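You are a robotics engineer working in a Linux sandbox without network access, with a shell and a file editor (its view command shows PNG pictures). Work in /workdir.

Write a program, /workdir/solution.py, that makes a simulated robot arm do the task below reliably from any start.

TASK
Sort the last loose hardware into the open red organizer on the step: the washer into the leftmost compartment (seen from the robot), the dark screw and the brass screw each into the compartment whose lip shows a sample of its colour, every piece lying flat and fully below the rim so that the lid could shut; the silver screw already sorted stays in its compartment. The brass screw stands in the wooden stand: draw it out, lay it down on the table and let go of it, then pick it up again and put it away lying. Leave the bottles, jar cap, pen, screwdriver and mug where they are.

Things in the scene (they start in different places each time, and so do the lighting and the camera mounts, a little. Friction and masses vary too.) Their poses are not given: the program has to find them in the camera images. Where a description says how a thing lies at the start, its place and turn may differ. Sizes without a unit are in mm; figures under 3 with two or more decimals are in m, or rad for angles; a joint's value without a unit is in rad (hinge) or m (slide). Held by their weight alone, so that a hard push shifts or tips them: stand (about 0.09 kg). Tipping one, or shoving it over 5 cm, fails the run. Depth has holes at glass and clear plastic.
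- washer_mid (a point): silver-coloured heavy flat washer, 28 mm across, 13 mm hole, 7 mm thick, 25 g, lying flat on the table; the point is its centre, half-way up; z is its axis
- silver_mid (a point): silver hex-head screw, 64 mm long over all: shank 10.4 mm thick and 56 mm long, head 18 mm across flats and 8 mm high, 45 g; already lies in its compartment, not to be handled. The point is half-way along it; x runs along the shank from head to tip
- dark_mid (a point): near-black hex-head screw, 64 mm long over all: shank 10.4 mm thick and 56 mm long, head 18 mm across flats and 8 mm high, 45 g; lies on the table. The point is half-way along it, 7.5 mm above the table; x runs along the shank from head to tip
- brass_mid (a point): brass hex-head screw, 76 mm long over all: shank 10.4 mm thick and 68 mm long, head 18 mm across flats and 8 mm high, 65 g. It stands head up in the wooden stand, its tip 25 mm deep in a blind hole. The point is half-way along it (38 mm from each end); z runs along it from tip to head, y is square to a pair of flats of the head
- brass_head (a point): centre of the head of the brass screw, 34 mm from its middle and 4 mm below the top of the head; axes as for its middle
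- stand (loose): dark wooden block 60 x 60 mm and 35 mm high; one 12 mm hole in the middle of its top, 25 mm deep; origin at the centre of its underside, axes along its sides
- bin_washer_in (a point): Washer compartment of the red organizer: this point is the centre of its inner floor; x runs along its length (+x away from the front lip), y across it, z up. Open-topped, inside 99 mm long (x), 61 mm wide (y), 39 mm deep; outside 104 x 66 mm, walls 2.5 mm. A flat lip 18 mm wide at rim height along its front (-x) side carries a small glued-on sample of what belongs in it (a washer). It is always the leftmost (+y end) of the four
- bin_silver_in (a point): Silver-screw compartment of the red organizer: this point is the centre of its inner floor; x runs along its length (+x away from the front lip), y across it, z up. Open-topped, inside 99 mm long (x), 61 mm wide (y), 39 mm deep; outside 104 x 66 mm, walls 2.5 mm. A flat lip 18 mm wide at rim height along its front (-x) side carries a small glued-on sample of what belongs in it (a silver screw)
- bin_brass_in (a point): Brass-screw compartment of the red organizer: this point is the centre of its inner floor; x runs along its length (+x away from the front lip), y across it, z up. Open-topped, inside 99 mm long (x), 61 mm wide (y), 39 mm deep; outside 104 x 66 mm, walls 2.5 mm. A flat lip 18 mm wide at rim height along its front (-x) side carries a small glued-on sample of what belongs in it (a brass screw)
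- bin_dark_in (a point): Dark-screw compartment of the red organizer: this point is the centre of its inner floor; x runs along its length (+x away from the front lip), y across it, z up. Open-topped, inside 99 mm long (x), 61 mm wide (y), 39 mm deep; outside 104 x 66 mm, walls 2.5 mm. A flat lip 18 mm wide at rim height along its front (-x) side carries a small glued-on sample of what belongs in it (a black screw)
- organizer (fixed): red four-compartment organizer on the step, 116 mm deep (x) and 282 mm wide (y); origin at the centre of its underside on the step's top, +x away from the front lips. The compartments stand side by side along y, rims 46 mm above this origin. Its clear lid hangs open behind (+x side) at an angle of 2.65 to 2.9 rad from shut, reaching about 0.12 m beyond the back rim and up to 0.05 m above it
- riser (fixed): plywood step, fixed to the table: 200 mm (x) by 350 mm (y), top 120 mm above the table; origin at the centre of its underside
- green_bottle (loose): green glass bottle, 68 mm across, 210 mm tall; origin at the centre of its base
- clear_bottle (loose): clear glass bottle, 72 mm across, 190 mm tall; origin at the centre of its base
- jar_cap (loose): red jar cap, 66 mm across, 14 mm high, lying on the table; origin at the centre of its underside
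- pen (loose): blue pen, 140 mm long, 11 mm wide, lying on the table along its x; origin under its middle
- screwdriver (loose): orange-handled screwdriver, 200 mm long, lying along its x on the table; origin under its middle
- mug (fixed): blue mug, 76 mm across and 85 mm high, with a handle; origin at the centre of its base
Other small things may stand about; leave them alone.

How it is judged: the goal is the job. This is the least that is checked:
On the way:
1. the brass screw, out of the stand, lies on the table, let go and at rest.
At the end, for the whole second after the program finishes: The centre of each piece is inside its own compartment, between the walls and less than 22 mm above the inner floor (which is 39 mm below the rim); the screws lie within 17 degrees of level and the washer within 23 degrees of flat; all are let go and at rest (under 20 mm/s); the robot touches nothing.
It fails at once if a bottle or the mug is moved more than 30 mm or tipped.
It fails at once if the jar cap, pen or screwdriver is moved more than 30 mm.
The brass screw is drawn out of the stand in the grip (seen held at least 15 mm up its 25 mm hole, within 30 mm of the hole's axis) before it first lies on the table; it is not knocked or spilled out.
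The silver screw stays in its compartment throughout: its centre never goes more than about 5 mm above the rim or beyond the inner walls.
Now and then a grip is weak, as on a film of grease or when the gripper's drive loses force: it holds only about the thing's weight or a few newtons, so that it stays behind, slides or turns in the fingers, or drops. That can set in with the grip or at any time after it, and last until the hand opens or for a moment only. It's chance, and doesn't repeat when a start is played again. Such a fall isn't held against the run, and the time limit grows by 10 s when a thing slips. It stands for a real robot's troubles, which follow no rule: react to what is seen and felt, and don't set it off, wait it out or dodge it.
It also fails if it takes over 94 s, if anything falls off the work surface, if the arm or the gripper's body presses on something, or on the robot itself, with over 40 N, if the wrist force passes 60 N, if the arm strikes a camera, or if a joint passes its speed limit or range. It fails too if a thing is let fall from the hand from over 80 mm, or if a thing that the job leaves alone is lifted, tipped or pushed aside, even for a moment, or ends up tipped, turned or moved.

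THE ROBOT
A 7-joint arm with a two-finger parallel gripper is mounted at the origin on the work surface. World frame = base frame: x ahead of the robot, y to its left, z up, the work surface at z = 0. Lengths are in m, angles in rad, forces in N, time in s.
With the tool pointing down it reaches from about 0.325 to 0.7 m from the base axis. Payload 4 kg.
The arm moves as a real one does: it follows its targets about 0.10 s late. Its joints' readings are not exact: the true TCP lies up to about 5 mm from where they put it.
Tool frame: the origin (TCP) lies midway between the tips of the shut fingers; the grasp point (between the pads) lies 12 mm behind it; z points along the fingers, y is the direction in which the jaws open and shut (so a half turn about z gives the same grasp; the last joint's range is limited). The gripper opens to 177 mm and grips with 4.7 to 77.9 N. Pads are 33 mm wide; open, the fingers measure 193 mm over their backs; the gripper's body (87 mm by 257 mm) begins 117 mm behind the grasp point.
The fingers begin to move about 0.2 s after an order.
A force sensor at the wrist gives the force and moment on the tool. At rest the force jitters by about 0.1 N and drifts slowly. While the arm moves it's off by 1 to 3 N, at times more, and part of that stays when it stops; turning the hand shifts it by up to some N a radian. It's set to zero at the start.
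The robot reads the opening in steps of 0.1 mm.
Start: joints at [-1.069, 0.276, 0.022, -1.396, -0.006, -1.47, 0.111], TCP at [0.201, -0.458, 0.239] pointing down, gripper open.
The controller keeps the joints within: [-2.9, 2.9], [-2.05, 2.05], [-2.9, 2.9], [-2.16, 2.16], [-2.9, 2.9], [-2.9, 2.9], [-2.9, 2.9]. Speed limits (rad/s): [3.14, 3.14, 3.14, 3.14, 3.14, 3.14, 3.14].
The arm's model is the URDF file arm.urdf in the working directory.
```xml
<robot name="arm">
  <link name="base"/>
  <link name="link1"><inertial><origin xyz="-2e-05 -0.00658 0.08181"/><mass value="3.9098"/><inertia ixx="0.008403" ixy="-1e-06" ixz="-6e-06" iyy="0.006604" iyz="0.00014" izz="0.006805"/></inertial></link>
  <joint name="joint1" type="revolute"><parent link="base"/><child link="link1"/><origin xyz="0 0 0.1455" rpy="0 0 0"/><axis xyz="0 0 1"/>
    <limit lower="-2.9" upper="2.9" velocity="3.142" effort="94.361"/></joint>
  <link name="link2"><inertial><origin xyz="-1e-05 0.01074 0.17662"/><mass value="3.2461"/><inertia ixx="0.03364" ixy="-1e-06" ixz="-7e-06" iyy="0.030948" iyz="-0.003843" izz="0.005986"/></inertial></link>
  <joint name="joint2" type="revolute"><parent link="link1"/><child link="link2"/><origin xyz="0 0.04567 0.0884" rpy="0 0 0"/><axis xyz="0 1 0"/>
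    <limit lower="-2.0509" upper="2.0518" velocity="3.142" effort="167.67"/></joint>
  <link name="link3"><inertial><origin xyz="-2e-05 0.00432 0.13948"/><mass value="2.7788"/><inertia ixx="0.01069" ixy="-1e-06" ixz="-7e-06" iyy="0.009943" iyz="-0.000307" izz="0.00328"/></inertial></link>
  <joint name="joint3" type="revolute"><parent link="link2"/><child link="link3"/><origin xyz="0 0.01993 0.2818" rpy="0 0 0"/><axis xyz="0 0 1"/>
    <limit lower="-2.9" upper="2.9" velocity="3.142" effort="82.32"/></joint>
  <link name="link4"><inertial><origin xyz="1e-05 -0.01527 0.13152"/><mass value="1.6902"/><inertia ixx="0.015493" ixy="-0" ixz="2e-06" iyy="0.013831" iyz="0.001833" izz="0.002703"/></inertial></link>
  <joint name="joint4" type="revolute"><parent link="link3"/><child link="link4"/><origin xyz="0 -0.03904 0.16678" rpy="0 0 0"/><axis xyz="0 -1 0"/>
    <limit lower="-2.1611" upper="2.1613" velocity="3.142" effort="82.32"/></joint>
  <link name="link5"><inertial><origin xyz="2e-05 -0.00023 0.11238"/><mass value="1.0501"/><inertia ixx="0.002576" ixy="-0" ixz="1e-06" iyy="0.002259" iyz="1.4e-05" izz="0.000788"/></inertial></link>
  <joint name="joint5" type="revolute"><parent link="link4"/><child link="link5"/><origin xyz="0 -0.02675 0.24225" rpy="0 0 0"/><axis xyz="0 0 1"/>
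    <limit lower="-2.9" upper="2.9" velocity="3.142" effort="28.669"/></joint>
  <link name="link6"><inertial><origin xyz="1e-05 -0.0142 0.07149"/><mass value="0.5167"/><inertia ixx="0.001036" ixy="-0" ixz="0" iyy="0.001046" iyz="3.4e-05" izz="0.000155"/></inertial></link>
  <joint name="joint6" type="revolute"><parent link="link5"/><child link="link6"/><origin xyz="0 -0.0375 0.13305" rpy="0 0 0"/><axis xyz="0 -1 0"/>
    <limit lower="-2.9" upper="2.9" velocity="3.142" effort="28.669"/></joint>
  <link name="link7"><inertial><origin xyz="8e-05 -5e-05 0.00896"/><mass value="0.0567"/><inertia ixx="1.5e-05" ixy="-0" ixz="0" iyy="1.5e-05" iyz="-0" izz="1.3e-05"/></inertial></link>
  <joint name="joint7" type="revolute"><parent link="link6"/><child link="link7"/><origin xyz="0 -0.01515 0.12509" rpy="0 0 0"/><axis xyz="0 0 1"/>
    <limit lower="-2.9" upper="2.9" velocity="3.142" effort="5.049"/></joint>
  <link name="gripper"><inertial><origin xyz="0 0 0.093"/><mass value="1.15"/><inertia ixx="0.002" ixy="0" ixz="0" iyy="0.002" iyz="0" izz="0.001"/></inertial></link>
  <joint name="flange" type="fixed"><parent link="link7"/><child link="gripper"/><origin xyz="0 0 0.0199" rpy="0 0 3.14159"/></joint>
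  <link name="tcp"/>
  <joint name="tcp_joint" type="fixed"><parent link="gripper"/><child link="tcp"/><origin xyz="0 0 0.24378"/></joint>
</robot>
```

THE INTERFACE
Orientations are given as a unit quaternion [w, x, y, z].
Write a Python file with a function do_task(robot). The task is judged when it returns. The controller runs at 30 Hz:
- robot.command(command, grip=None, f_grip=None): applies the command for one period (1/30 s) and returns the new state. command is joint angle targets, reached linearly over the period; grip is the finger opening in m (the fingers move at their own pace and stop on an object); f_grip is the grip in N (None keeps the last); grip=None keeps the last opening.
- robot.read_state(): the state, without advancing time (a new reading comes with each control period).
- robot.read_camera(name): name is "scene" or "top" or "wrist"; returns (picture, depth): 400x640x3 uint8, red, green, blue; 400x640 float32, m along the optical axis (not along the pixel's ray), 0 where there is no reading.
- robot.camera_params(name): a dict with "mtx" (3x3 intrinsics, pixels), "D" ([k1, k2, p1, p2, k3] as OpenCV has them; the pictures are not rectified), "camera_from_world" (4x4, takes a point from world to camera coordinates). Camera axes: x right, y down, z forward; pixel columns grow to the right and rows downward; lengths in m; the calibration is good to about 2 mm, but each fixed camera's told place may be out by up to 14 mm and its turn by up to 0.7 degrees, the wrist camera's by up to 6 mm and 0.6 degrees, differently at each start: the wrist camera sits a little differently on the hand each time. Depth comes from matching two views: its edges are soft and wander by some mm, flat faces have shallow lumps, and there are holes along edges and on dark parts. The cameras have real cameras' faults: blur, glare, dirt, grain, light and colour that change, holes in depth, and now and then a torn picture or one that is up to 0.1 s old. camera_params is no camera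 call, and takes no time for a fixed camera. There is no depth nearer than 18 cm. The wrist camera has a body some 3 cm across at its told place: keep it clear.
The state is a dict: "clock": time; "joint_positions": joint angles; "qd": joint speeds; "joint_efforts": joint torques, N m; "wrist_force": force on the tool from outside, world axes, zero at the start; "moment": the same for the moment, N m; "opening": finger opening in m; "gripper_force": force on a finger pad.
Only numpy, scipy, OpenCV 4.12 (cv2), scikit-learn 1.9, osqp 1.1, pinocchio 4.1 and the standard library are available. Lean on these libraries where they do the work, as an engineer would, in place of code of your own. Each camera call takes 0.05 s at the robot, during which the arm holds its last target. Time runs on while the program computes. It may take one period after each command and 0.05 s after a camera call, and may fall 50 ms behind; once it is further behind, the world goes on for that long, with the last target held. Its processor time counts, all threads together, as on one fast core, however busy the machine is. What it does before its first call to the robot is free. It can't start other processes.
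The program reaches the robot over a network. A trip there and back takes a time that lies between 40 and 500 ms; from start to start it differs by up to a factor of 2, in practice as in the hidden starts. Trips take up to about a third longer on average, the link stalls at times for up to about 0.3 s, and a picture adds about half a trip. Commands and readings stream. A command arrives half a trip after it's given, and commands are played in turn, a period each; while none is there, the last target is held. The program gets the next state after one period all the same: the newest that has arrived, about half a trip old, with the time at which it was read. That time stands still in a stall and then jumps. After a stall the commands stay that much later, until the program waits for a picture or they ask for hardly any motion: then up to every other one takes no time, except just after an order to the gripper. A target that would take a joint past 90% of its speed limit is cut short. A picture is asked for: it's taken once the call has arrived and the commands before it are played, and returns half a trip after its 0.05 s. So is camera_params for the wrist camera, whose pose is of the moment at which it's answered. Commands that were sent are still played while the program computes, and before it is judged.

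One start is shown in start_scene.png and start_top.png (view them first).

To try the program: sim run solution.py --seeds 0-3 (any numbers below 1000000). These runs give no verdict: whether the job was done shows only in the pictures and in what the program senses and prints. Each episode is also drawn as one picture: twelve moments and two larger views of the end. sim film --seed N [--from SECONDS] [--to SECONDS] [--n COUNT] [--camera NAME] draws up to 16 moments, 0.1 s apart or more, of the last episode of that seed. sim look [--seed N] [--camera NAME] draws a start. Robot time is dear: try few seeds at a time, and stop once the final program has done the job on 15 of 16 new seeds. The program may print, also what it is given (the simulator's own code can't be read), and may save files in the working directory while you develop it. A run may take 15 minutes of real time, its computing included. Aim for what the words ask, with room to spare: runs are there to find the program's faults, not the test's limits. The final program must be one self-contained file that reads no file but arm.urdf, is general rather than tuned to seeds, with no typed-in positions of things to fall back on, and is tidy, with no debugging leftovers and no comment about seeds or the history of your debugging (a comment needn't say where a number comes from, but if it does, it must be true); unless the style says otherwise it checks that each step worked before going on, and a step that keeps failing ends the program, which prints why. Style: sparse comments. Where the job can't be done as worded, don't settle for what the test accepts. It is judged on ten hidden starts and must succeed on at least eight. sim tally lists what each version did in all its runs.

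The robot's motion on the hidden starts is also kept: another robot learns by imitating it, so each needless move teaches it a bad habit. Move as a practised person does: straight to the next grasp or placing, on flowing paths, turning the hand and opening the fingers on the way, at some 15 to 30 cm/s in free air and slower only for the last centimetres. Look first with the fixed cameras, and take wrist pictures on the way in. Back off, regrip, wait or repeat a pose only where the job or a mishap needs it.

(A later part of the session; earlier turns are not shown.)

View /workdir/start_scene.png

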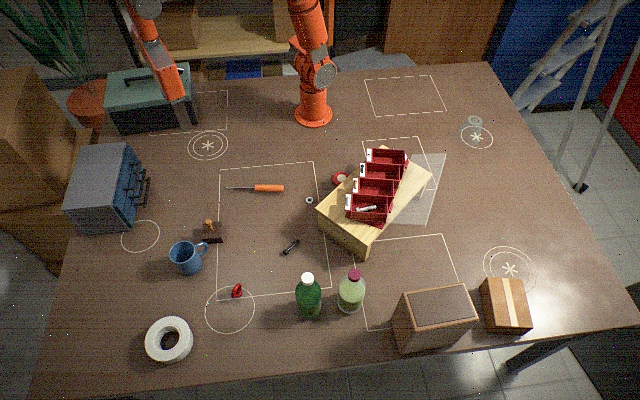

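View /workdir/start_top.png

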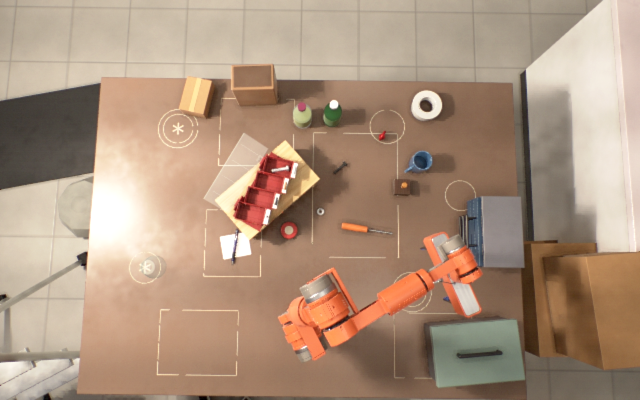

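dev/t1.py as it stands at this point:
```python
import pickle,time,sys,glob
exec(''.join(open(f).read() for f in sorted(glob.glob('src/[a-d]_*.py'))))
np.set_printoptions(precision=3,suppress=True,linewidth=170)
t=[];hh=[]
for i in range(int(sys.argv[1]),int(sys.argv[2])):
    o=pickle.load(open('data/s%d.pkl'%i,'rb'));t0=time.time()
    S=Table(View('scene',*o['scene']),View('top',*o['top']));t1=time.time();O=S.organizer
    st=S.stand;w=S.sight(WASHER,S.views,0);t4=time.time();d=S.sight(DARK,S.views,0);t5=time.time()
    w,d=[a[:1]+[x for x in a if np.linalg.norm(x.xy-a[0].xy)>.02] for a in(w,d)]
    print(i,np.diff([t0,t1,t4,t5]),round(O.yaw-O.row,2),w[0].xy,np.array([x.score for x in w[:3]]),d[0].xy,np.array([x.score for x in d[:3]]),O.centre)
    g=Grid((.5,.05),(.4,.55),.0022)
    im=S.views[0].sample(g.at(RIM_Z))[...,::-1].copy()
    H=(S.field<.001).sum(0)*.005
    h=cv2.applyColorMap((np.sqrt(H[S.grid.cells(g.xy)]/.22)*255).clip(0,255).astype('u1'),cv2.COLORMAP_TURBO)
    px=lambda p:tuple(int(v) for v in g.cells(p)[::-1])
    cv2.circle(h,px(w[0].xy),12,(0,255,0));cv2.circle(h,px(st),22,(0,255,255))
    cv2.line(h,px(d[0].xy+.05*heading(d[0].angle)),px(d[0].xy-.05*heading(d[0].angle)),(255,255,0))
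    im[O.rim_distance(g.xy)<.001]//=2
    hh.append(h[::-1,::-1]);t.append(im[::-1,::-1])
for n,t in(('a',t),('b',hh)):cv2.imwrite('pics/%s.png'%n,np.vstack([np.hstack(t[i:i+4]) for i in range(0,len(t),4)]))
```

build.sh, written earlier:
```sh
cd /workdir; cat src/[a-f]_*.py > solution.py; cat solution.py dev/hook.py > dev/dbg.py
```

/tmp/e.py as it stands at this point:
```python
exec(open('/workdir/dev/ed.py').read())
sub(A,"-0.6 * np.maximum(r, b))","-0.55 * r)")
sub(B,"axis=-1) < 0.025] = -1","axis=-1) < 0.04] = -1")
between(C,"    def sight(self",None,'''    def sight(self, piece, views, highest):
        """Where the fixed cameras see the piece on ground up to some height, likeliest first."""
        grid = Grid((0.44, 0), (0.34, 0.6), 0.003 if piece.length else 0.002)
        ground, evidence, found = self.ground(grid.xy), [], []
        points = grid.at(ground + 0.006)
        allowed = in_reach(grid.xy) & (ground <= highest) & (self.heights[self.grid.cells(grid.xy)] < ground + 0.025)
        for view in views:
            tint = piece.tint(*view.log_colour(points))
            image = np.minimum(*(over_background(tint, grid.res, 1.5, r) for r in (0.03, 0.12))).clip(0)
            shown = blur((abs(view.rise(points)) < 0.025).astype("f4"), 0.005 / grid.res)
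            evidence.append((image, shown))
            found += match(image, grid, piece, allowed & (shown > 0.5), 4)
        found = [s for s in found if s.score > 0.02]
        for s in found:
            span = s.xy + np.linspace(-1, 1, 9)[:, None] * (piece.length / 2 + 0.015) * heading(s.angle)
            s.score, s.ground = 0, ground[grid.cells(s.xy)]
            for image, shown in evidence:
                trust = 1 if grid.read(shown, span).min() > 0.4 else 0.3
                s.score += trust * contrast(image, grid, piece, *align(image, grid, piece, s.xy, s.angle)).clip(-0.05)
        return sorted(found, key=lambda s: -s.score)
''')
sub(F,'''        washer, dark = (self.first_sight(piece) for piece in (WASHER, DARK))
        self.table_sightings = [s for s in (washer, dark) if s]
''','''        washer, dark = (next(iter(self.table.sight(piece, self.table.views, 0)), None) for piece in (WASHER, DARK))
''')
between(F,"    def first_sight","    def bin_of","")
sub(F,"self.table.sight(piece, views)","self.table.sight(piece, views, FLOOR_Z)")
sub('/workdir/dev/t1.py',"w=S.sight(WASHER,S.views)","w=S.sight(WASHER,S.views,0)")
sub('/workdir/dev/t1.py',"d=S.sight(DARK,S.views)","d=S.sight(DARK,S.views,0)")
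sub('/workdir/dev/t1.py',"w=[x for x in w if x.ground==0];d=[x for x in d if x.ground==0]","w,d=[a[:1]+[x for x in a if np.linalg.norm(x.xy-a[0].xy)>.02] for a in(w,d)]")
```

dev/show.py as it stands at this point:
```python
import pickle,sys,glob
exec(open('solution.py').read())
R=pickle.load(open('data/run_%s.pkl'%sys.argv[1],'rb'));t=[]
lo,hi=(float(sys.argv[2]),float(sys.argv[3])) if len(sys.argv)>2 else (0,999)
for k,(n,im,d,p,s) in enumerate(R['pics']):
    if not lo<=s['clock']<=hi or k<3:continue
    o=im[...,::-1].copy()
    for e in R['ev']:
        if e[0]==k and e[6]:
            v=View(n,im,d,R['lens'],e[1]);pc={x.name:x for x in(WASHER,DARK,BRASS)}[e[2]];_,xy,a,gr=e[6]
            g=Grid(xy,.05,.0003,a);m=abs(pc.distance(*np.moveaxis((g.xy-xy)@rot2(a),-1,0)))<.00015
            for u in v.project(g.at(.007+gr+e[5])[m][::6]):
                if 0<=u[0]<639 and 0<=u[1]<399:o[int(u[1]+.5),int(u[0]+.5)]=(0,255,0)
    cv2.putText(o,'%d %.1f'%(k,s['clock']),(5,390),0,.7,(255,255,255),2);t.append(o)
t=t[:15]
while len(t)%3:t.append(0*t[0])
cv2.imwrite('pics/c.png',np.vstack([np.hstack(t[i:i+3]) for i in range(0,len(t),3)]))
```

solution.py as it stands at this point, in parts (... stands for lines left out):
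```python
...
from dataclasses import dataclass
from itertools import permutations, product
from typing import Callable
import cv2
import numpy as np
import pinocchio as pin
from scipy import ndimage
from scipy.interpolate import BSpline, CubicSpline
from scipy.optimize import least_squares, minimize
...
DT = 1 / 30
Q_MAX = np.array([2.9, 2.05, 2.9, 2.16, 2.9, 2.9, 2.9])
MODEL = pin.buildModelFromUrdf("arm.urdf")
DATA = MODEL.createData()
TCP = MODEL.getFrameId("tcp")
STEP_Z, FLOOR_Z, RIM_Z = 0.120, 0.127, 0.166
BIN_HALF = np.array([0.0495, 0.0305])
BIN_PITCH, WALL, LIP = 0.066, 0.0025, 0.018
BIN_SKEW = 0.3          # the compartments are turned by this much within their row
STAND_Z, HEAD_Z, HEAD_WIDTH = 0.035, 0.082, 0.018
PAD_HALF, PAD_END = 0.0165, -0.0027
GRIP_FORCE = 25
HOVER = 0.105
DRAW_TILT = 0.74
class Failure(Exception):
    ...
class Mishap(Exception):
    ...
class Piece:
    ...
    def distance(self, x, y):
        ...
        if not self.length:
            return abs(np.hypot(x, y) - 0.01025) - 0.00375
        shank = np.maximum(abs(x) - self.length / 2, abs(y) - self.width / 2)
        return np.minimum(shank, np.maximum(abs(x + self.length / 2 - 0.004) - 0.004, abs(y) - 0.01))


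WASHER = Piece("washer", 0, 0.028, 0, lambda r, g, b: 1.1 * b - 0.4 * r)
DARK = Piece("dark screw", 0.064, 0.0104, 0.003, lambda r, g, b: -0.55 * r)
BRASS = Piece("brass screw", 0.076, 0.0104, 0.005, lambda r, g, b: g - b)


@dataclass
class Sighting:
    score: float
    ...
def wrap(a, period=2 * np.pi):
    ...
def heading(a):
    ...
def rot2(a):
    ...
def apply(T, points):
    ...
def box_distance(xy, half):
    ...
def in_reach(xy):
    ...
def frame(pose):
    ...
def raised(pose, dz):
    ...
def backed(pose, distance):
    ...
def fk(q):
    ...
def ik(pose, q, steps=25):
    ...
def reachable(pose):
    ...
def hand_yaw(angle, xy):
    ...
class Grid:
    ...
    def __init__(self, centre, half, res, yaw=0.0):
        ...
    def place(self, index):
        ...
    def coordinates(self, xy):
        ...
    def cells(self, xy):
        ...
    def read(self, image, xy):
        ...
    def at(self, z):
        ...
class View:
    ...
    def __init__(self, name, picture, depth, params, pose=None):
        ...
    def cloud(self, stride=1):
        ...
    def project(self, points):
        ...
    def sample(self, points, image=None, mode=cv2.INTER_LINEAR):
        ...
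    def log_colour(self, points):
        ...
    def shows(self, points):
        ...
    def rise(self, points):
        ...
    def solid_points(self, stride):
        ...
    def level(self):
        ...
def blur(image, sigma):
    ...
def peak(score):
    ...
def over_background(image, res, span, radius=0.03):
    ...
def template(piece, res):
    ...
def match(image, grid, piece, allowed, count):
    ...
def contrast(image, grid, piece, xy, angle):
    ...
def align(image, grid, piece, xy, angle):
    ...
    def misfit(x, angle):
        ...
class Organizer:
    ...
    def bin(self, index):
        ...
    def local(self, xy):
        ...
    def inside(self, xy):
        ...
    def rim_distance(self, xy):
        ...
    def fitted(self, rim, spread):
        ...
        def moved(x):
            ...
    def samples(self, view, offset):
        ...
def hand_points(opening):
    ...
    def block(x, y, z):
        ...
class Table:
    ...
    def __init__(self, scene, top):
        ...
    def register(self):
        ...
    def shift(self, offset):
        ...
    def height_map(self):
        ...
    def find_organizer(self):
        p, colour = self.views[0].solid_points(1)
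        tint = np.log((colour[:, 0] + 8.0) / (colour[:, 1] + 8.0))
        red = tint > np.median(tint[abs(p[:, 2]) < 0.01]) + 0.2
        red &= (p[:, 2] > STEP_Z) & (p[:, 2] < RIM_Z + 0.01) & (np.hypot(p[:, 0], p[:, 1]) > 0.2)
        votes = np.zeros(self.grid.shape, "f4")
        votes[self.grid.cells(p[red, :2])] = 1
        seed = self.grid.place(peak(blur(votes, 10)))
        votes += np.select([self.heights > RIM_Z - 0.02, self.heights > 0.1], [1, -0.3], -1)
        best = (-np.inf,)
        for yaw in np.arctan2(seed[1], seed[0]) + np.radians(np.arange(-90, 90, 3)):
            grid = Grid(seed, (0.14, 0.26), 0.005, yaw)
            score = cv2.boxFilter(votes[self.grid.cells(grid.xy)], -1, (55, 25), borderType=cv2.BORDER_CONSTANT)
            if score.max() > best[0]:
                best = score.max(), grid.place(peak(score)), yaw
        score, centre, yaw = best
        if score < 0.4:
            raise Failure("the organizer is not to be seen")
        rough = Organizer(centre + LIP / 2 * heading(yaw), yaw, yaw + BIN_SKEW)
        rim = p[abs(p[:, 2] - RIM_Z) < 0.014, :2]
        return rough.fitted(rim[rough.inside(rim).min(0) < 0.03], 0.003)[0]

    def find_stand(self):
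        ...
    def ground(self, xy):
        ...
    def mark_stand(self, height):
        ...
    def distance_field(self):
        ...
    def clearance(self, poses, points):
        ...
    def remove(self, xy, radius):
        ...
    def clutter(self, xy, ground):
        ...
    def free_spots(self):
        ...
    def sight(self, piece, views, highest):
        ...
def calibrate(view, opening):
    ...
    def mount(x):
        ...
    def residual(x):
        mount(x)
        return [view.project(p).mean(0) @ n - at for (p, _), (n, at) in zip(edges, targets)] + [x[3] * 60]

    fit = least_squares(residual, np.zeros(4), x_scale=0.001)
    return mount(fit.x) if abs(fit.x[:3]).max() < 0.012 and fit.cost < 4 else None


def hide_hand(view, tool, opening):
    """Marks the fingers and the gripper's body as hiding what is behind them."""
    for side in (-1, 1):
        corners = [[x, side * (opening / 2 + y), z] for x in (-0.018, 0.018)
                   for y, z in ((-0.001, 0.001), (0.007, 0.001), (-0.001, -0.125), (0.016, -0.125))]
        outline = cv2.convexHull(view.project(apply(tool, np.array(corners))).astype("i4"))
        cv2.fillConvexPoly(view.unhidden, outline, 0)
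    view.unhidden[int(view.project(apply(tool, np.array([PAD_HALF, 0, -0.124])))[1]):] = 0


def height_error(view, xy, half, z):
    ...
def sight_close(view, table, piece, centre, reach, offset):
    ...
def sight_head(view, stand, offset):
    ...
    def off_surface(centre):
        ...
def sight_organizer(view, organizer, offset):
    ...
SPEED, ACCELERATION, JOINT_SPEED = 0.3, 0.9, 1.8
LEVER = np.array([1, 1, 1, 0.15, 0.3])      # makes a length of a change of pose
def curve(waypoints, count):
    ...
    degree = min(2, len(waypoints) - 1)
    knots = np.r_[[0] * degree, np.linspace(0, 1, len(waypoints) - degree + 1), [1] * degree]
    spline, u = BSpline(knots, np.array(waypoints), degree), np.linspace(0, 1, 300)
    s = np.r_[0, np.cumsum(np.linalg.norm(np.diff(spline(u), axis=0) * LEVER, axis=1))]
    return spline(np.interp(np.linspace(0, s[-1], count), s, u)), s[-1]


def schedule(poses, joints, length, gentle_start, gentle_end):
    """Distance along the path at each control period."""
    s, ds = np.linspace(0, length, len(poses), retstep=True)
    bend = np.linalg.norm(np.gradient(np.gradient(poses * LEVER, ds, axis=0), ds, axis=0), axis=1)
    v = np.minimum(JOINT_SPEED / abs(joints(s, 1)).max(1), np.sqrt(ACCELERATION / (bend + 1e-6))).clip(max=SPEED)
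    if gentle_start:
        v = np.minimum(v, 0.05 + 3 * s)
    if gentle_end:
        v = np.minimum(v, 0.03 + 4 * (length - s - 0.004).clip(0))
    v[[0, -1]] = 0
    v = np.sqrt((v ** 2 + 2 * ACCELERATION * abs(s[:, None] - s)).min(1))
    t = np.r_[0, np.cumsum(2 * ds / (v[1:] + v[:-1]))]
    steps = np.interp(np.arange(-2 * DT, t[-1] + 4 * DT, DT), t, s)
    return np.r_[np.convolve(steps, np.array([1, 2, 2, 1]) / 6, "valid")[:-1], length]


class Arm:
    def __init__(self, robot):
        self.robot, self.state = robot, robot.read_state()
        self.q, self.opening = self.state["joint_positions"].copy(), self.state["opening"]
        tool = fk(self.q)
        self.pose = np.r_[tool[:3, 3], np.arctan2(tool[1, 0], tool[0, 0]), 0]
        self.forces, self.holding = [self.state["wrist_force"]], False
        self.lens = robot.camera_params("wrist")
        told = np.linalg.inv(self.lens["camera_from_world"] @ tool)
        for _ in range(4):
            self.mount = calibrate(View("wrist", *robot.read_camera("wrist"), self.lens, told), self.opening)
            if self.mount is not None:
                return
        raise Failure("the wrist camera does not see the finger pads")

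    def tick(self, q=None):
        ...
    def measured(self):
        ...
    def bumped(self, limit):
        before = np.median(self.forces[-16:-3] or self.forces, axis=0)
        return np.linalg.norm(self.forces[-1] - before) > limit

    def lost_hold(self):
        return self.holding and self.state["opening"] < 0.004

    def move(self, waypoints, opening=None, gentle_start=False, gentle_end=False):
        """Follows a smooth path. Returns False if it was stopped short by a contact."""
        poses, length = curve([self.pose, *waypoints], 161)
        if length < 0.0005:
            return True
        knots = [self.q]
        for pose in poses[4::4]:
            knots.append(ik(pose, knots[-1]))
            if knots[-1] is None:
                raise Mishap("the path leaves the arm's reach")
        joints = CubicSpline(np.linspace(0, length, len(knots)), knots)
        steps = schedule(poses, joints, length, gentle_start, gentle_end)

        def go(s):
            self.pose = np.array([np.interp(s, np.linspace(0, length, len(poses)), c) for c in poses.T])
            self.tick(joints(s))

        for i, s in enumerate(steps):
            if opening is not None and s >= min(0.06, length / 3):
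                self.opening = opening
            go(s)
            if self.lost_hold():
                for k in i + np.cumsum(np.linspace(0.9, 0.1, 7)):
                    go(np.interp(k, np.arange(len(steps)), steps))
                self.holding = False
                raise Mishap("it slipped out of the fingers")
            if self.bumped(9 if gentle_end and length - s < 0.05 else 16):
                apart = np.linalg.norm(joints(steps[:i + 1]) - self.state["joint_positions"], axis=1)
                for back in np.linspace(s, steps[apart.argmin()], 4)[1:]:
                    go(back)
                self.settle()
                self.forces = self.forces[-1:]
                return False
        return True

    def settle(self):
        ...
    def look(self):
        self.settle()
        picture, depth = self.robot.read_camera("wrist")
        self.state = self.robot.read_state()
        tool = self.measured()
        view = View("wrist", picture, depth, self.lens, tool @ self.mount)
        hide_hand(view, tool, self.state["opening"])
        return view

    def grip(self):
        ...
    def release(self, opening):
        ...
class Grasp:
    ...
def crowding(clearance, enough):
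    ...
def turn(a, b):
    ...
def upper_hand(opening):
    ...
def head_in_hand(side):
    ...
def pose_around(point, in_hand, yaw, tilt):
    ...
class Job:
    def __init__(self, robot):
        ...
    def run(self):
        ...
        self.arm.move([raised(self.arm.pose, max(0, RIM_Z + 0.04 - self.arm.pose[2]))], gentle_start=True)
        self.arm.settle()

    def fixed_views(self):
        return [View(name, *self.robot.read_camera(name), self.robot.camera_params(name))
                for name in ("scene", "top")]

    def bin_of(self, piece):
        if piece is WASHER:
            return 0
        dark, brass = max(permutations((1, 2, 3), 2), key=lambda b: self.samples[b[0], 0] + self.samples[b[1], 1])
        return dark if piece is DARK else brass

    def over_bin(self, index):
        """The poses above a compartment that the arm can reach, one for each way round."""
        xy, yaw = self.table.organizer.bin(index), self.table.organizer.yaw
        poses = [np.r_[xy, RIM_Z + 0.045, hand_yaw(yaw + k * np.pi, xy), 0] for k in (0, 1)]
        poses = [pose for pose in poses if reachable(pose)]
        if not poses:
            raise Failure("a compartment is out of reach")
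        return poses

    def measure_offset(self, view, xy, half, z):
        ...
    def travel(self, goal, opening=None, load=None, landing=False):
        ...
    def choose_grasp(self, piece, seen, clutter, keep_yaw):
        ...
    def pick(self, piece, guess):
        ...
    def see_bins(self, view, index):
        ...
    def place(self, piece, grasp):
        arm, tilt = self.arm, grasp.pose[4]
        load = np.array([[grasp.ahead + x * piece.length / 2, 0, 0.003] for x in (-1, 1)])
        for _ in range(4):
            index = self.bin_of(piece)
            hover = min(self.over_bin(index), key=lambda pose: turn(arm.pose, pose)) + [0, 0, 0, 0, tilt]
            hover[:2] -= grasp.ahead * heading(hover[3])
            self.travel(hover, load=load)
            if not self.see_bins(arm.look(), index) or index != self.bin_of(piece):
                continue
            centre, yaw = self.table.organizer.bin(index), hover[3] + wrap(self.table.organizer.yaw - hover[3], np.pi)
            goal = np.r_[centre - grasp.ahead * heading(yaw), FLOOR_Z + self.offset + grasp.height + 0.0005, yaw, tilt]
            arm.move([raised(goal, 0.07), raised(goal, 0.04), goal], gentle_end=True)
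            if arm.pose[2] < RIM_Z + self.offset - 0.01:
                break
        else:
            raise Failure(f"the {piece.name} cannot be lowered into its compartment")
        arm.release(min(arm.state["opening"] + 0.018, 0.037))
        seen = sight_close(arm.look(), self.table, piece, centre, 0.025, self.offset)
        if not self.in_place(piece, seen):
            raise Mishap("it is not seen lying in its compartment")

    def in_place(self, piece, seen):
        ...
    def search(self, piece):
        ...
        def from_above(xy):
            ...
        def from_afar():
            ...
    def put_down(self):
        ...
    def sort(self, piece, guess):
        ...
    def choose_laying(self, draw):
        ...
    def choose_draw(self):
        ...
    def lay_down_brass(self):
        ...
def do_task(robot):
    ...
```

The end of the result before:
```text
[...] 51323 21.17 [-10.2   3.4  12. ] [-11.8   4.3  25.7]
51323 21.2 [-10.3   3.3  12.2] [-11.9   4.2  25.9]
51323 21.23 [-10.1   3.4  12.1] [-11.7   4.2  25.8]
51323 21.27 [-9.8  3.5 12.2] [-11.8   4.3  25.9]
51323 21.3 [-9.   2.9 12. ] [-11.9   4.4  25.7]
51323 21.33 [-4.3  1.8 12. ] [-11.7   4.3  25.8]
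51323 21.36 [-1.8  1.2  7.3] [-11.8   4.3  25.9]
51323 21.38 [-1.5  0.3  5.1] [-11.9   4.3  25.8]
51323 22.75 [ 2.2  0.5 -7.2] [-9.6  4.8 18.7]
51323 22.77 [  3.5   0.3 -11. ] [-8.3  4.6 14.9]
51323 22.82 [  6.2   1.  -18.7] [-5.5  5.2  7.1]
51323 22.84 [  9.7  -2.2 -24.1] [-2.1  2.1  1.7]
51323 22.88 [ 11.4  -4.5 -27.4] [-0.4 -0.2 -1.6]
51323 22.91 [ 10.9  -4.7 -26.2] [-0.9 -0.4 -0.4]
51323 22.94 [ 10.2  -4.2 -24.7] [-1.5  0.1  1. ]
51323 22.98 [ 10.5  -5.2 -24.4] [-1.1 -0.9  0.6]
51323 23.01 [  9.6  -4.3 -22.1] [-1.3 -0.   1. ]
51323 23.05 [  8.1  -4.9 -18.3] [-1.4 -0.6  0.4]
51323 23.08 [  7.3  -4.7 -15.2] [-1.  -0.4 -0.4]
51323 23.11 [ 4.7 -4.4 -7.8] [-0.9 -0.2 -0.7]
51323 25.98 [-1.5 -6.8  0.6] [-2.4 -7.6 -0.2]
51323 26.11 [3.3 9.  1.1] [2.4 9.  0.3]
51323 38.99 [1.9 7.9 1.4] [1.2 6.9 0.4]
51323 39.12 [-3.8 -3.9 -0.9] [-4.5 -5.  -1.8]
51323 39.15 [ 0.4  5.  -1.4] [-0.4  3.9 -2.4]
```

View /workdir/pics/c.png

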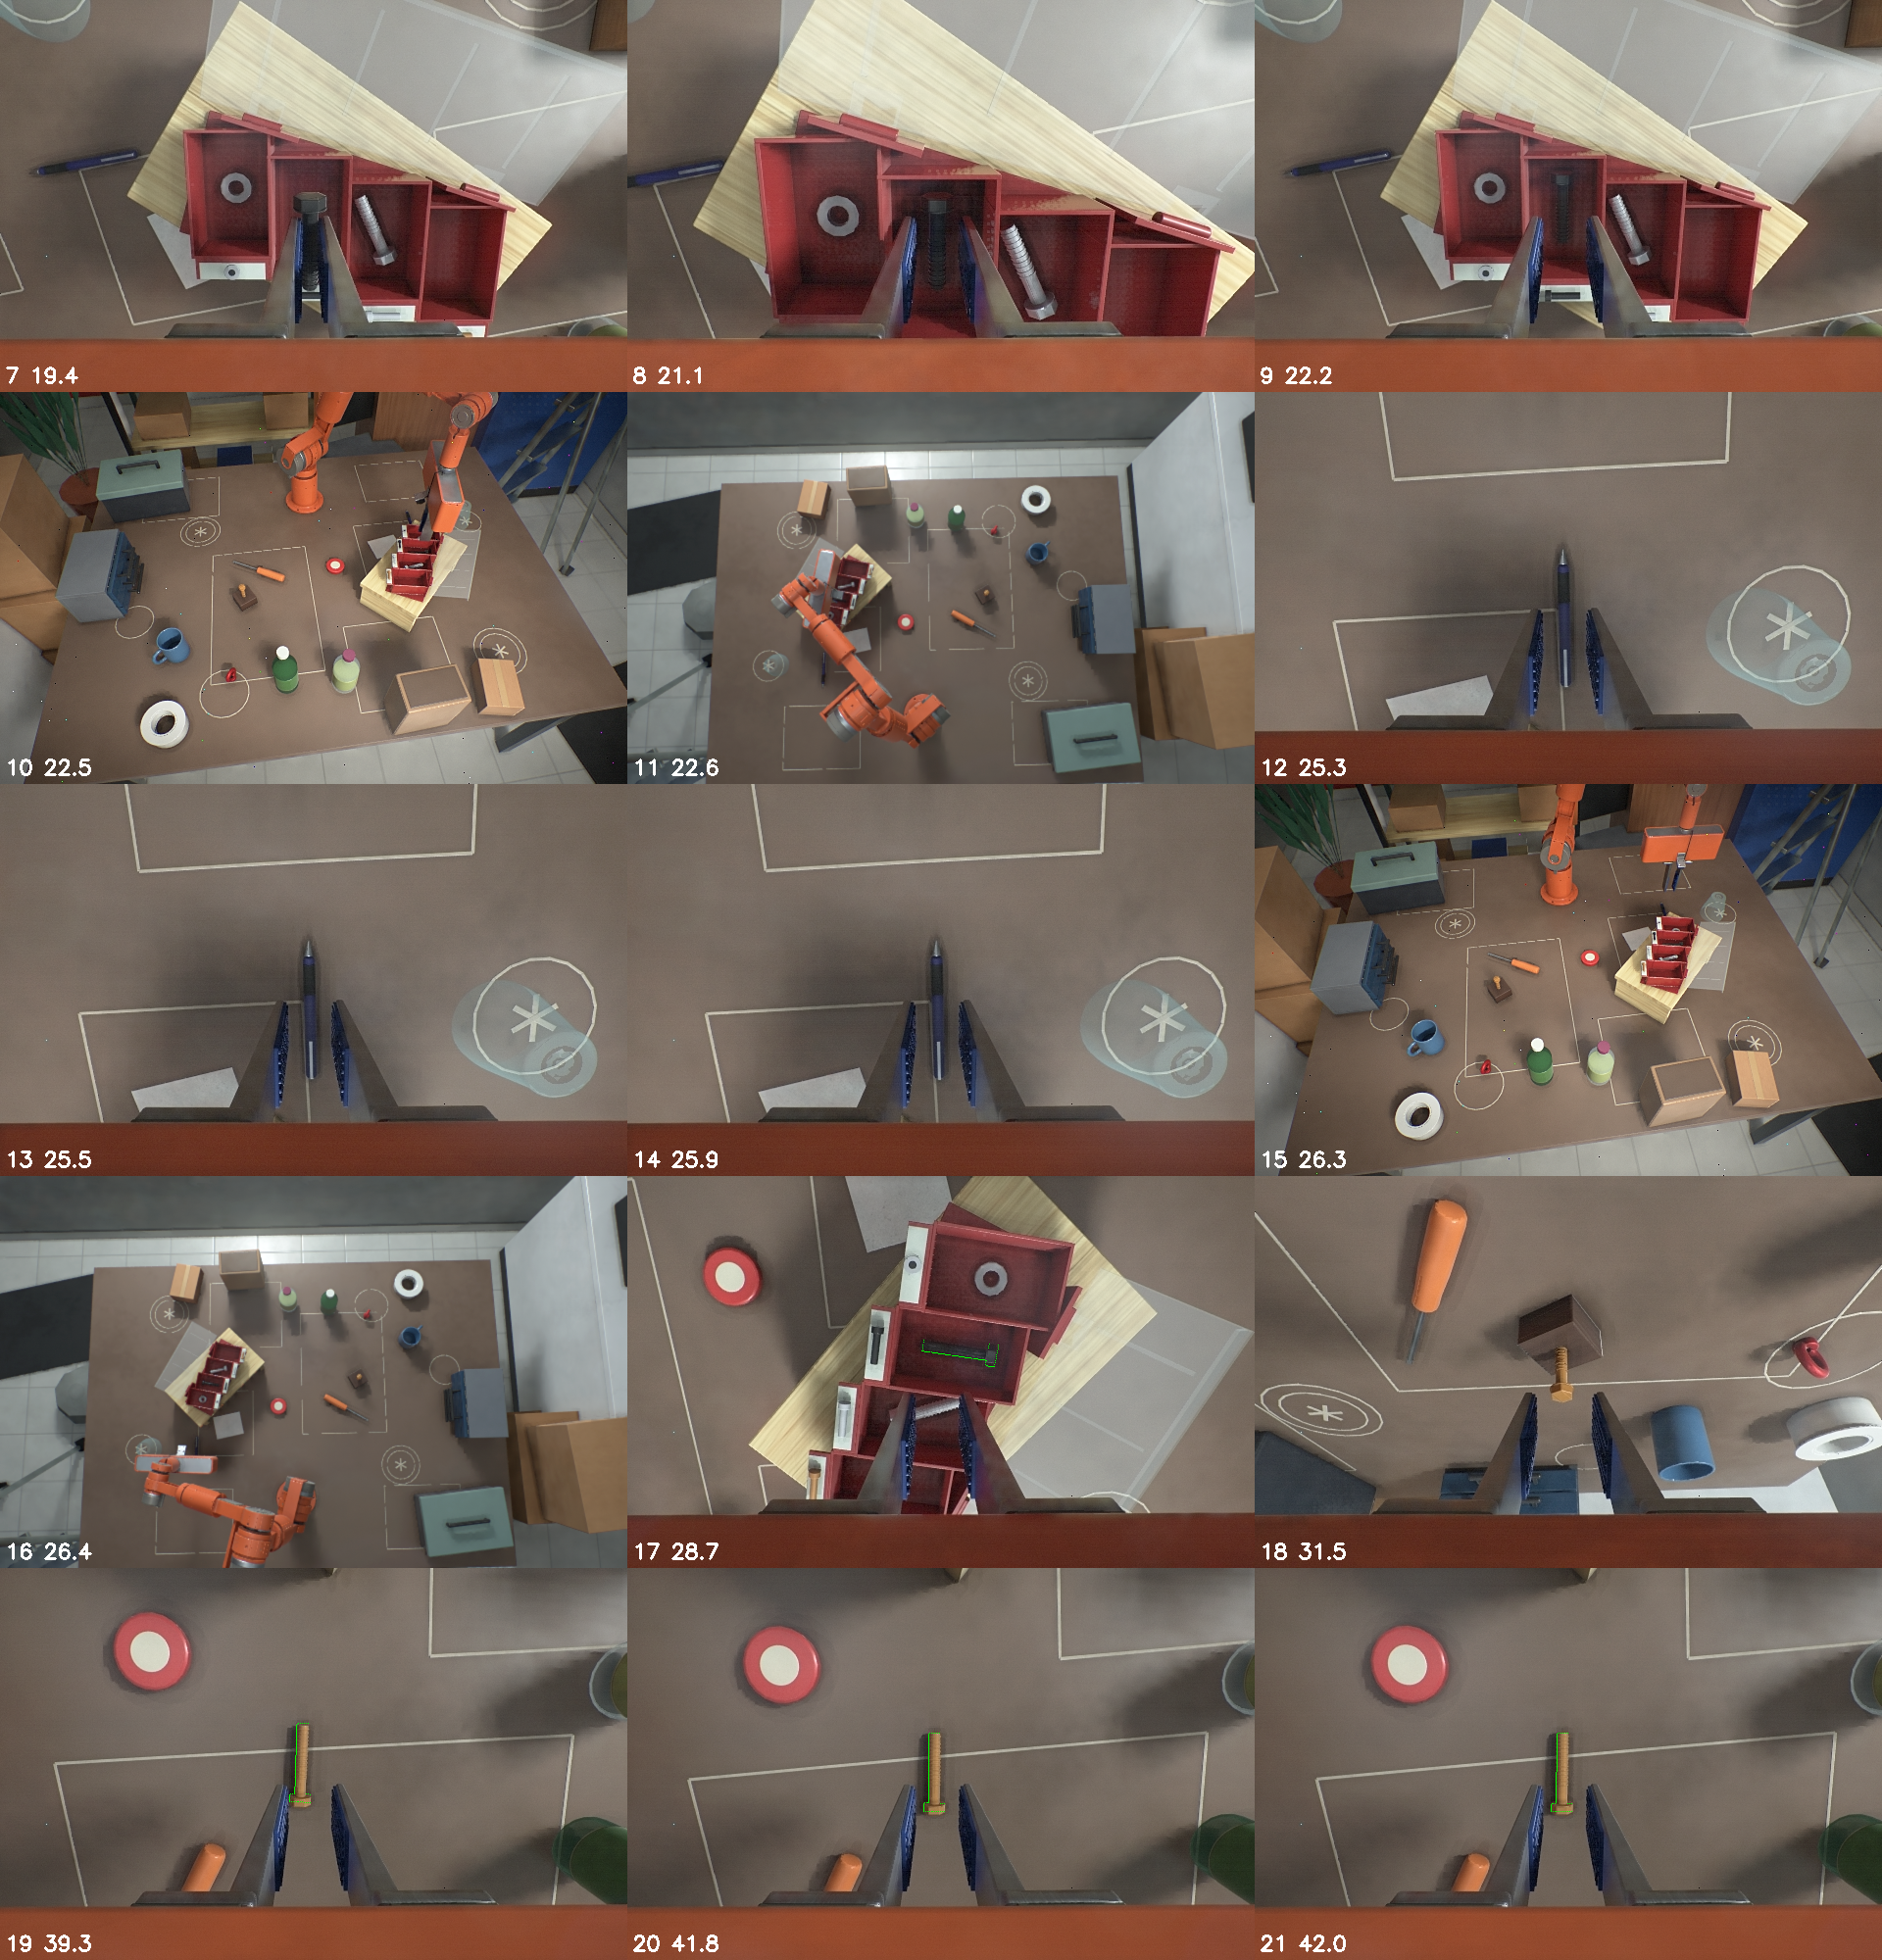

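```bash
cd /workdir; cat > /tmp/e.py <<'E'
exec(open('/workdir/dev/ed.py').read())
sub(A,"-0.55 * r)","0.35 * g - 0.85 * r)")
sub(D,'''def hide_hand(view, tool, opening):
    """Marks the fingers and the gripper's body as hiding what is behind them."""
    for side in (-1, 1):
        corners = [[x, side * (opening / 2 + y), z] for x in (-0.018, 0.018)
                   for y, z in ((-0.001, 0.001), (0.007, 0.001), (-0.001, -0.125), (0.016, -0.125))]
''','''def hide_hand(view, tool, opening, holding):
    """Marks the hand and its load as hiding what is behind them."""
    profile = (-0.001, 0.001), (0.007, 0.001), (-0.001, -0.125), (0.016, -0.125)
    solids = [[[x, side * (opening / 2 + y), z] for x in (-0.018, 0.018) for y, z in profile] for side in (-1, 1)]
    if holding:
        solids.append(list(product((-0.048, 0.048), (-0.015, 0.015), (-0.018, 0.004))))
    for corners in solids:
''')
sub(E,'hide_hand(view, tool, self.state["opening"])','hide_hand(view, tool, self.state["opening"], self.holding)')
sub(E,'''        before = np.median(self.forces[-16:-3] or self.forces, axis=0)
        return np.linalg.norm(self.forces[-1] - before) > limit
''','''        before, now = np.median(self.forces[-17:-4] or self.forces, axis=0), np.array(self.forces[-2:])
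        change = np.linalg.norm(now - before, axis=1)
        return change[0] > limit / 2 and change[-1] > limit and now[-1] @ now[-1] > before @ before
''')
sub(E,"np.linspace(s, steps[apart.argmin()], 4)[1:]","np.linspace(s, max(steps[apart.argmin()] - 0.001, 0), 3)[1:]")
sub(E,"def schedule(poses, joints, length, gentle_start, gentle_end):","def schedule(poses, joints, length, gentle_start, gentle_end, speed):")
sub(E,".clip(max=SPEED)",".clip(max=speed)")
sub(E,"gentle_start=False, gentle_end=False):","gentle_start=False, gentle_end=False, speed=SPEED):")
sub(E,"length, gentle_start, gentle_end)\n\n        def go","length, gentle_start, gentle_end, speed)\n\n        def go")
between(F,"    def bin_of","    def over_bin",'''    def fit_of_bins(self, piece):
        """For each compartment, how well the samples seen agree with the screw belonging there."""
        fit = np.full(4, -np.inf)
        for dark, brass in permutations((1, 2, 3), 2):
            own = dark if piece is DARK else brass
            fit[own] = max(fit[own], self.samples[dark, 0] + self.samples[brass, 1])
        return fit

    def bin_of(self, piece):
        return 0 if piece is WASHER else int(self.fit_of_bins(piece).argmax())

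    def sure_of_bin(self, piece):
        return piece is WASHER or np.diff(np.sort(self.fit_of_bins(piece)))[-1] > 0.7

''')
between(F,"        for _ in range(4):\n            index = self.bin_of(piece)","            centre, yaw =",'''        for attempt in range(4):
            index = self.bin_of(piece) if self.sure_of_bin(piece) else 0
            hover = min(self.over_bin(index), key=lambda pose: turn(arm.pose, pose)) + [0, 0, 0, 0, tilt]
            hover[:2] -= grasp.ahead * heading(hover[3])
            if index == 0:      # from just in front of the first compartment all the lips are in view
                hover += [*(-0.045 * heading(self.table.organizer.yaw)), 0.015 * (1 + attempt), -BIN_SKEW / 2, 0]
            self.travel(hover, load=load)
            if not (self.see_bins(arm.look(), index) and self.sure_of_bin(piece) and index == self.bin_of(piece)):
                continue
''')
sub(F,'''raise Failure(f"the {piece.name} cannot be lowered into its compartment")''','''raise Failure(f"the compartment for the {piece.name} cannot be made out or entered")''')
sub(F,"arm.move([raised(goal, 0.07), raised(goal, 0.04), goal], gentle_end=True)","arm.move([raised(goal, min(0.09, arm.pose[2] - goal[2] - 0.01)), raised(goal, 0.04), goal], gentle_end=True)")
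E
python /tmp/e.py; sh dev/build.sh
cat > dev/replay.py <<'E'
import pickle,sys,glob
exec(open('solution.py').read())
np.set_printoptions(precision=4,suppress=True,linewidth=200,legacy='1.25')
_m=match;IM=[]
def match(image,grid,piece,allowed,count):
    r=_m(image,grid,piece,allowed,count);IM.append((image,[round(float(x.score),2) for x in r]));return r
def load(key):
    R=pickle.load(open('data/run_%s.pkl'%key,'rb'));P=R['pics']
    return R,Table(View('scene',*P[0][1:4]),View('top',*P[1][1:4]))
if __name__=='__main__':
  t=[]
  for key in sys.argv[1:]:
    R,S=load(key);first=True
    for k,pose,name,c,reach,off,res in R['ev']:
        n,im,d,p,s=R['pics'][k];v=View(n,im,d,R['lens'],pose);hide_hand(v,fk(s['joint_positions']),s['opening'],False)
        pc={x.name:x for x in(WASHER,DARK,BRASS)}[name]
        if first and res:S.shift(res[1]-c);first=False
        if np.linalg.norm(c-S.organizer.centre)<.15:S.organizer=sight_organizer(v,S.organizer,off) or S.organizer
        IM.clear();r=sight_close(v,S,pc,c,reach,off)
        P=v.solid_points(2)[0]
        if r:
            P=P[(abs(P[:,2]-r.ground-off-.03)<.025)&(np.linalg.norm(P[:,:2]-r.xy,axis=1)<.04)];dd=pc.distance(*((P[:,:2]-r.xy)@rot2(r.angle)).T)
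        print(key,k,name,reach,res and round(res[0],2),r and (round(r.score,2),r.xy),IM and IM[-1][1],r and np.histogram(dd,[.003,.005,.007,.009,.012,.02])[0])
        if IM:
            e=cv2.resize((IM[-1][0]*255).astype('u1'),(240,240),interpolation=cv2.INTER_AREA);cv2.putText(e,'%s %d'%(key,k),(2,14),0,.5,255);t.append(e)
  while len(t)%8:t.append(0*t[0])
  cv2.imwrite('pics/c.png',np.vstack([np.hstack(t[i:i+8]) for i in range(0,len(t),8)]))
E
export OMP_NUM_THREADS=1; python dev/replay.py 17668 51323; python dev/t1.py 0 16 | cut -d']' -f4-5
```

View /workdir/pics/c.png

```text
17668 3 washer 0.04 0.97 (0.97, array([ 0.4965, -0.0187])) [0.97] [0 0 0 0 0]
17668 5 washer 0.025 0.99 (0.99, array([0.3853, 0.3464])) [0.99] [ 2  1  4 21 72]
17668 6 dark screw 0.04 0.65 (0.72, array([ 0.5721, -0.2177])) [0.68, 0.72] [0 0 0 0 0]
17668 8 dark screw 0.025 None (0.42, array([0.4428, 0.3142])) [0.42] [ 0 23 30 28 12]
17668 9 dark screw 0.06 None (0.54, array([0.4432, 0.314 ])) [0.54, 0.47] [ 0  0  0  0 10]
17668 9 dark screw 0.26 None (0.64, array([0.4432, 0.3145])) [0.64, -0.25, 0.46, 0.04] [0 0 0 0 7]
17668 12 dark screw 0.04 None None [-0.07, 0.17] None
17668 13 dark screw 0.04 None None [-0.06, -0.1] None
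17668 14 dark screw 0.06 None None [0.13, 0.08] None
17668 14 dark screw 0.26 None None [0.2, 0.13, -0.21, 0.19] None
17668 17 dark screw 0.06 0.4 (0.64, array([0.446 , 0.3181])) [0.64, 0.62] [0 0 0 0 2]
17668 19 brass screw 0.04 0.86 (0.86, array([ 0.4863, -0.0435])) [0.85, 0.86] [0 1 0 0 0]
17668 20 brass screw 0.06 0.77 (0.77, array([ 0.4859, -0.045 ])) [0.75, 0.77] [0 0 0 0 1]
17668 21 brass screw 0.04 0.77 (0.77, array([ 0.4858, -0.046 ])) [0.77, 0.76] [0 0 0 0 0]
17668 23 brass screw 0.025 0.65 (0.65, array([0.5588, 0.247 ])) [0.65] [ 1  0  5 26 54]
51323 3 washer 0.04 0.6 (0.6, array([ 0.509, -0.13 ])) [0.6] [0 0 0 0 0]
51323 5 washer 0.025 0.99 (0.99, array([0.4958, 0.2896])) [0.99] [ 2  0  8 27 76]
51323 6 dark screw 0.04 0.92 (0.94, array([ 0.4205, -0.168 ])) [0.94, 0.94] [0 0 0 0 0]
51323 8 dark screw 0.025 None None [0.25] None
51323 9 dark screw 0.06 None (0.45, array([0.559, 0.254])) [0.45, -0.09] [17 22 18 18 40]
51323 9 dark screw 0.26 0.31 (0.5, array([0.5588, 0.2541])) [0.5, -0.28, -0.0, 0.34] [19 20 16 16 42]
51323 11 brass screw 0.04 0.67 (0.67, array([ 0.4672, -0.1917])) [0.67, 0.63] [0 0 0 0 0]
51323 14 brass screw 0.025 0.77 (0.77, array([0.6547, 0.1712])) [0.77] [ 0  0  7 75 13]
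 [ 0.571 -0.223] [0.381 0.175 0.17 
 [ 0.426 -0.173] [0.595 0.21  0.202
 [ 0.379 -0.322] [0.39  0.315 0.247
 [ 0.378 -0.234] [0.568 0.101 0.029
 [ 0.47  -0.195] [0.595 0.051 0.029
 [ 0.434 -0.226] [0.344 0.087 0.087
 [ 0.578 -0.274] [0.468 0.142 0.041
 [ 0.606 -0.122] [0.581 0.192 0.19 
 [ 0.43  -0.075] [0.495 0.134 0.133
 [ 0.529 -0.135] [0.544 0.203 0.203
 [ 0.57  -0.145] [0.458 0.18  0.011
 [ 0.452 -0.053] [ 0.202 -0.005
 [ 0.581 -0.272] [0.398 0.166 0.161
 [ 0.46  -0.001] [0.521 0.044 0.031
 [ 0.459 -0.21 ] [0.731 0.036
 [ 0.509 -0.171] [0.57  0.096 0.06
```

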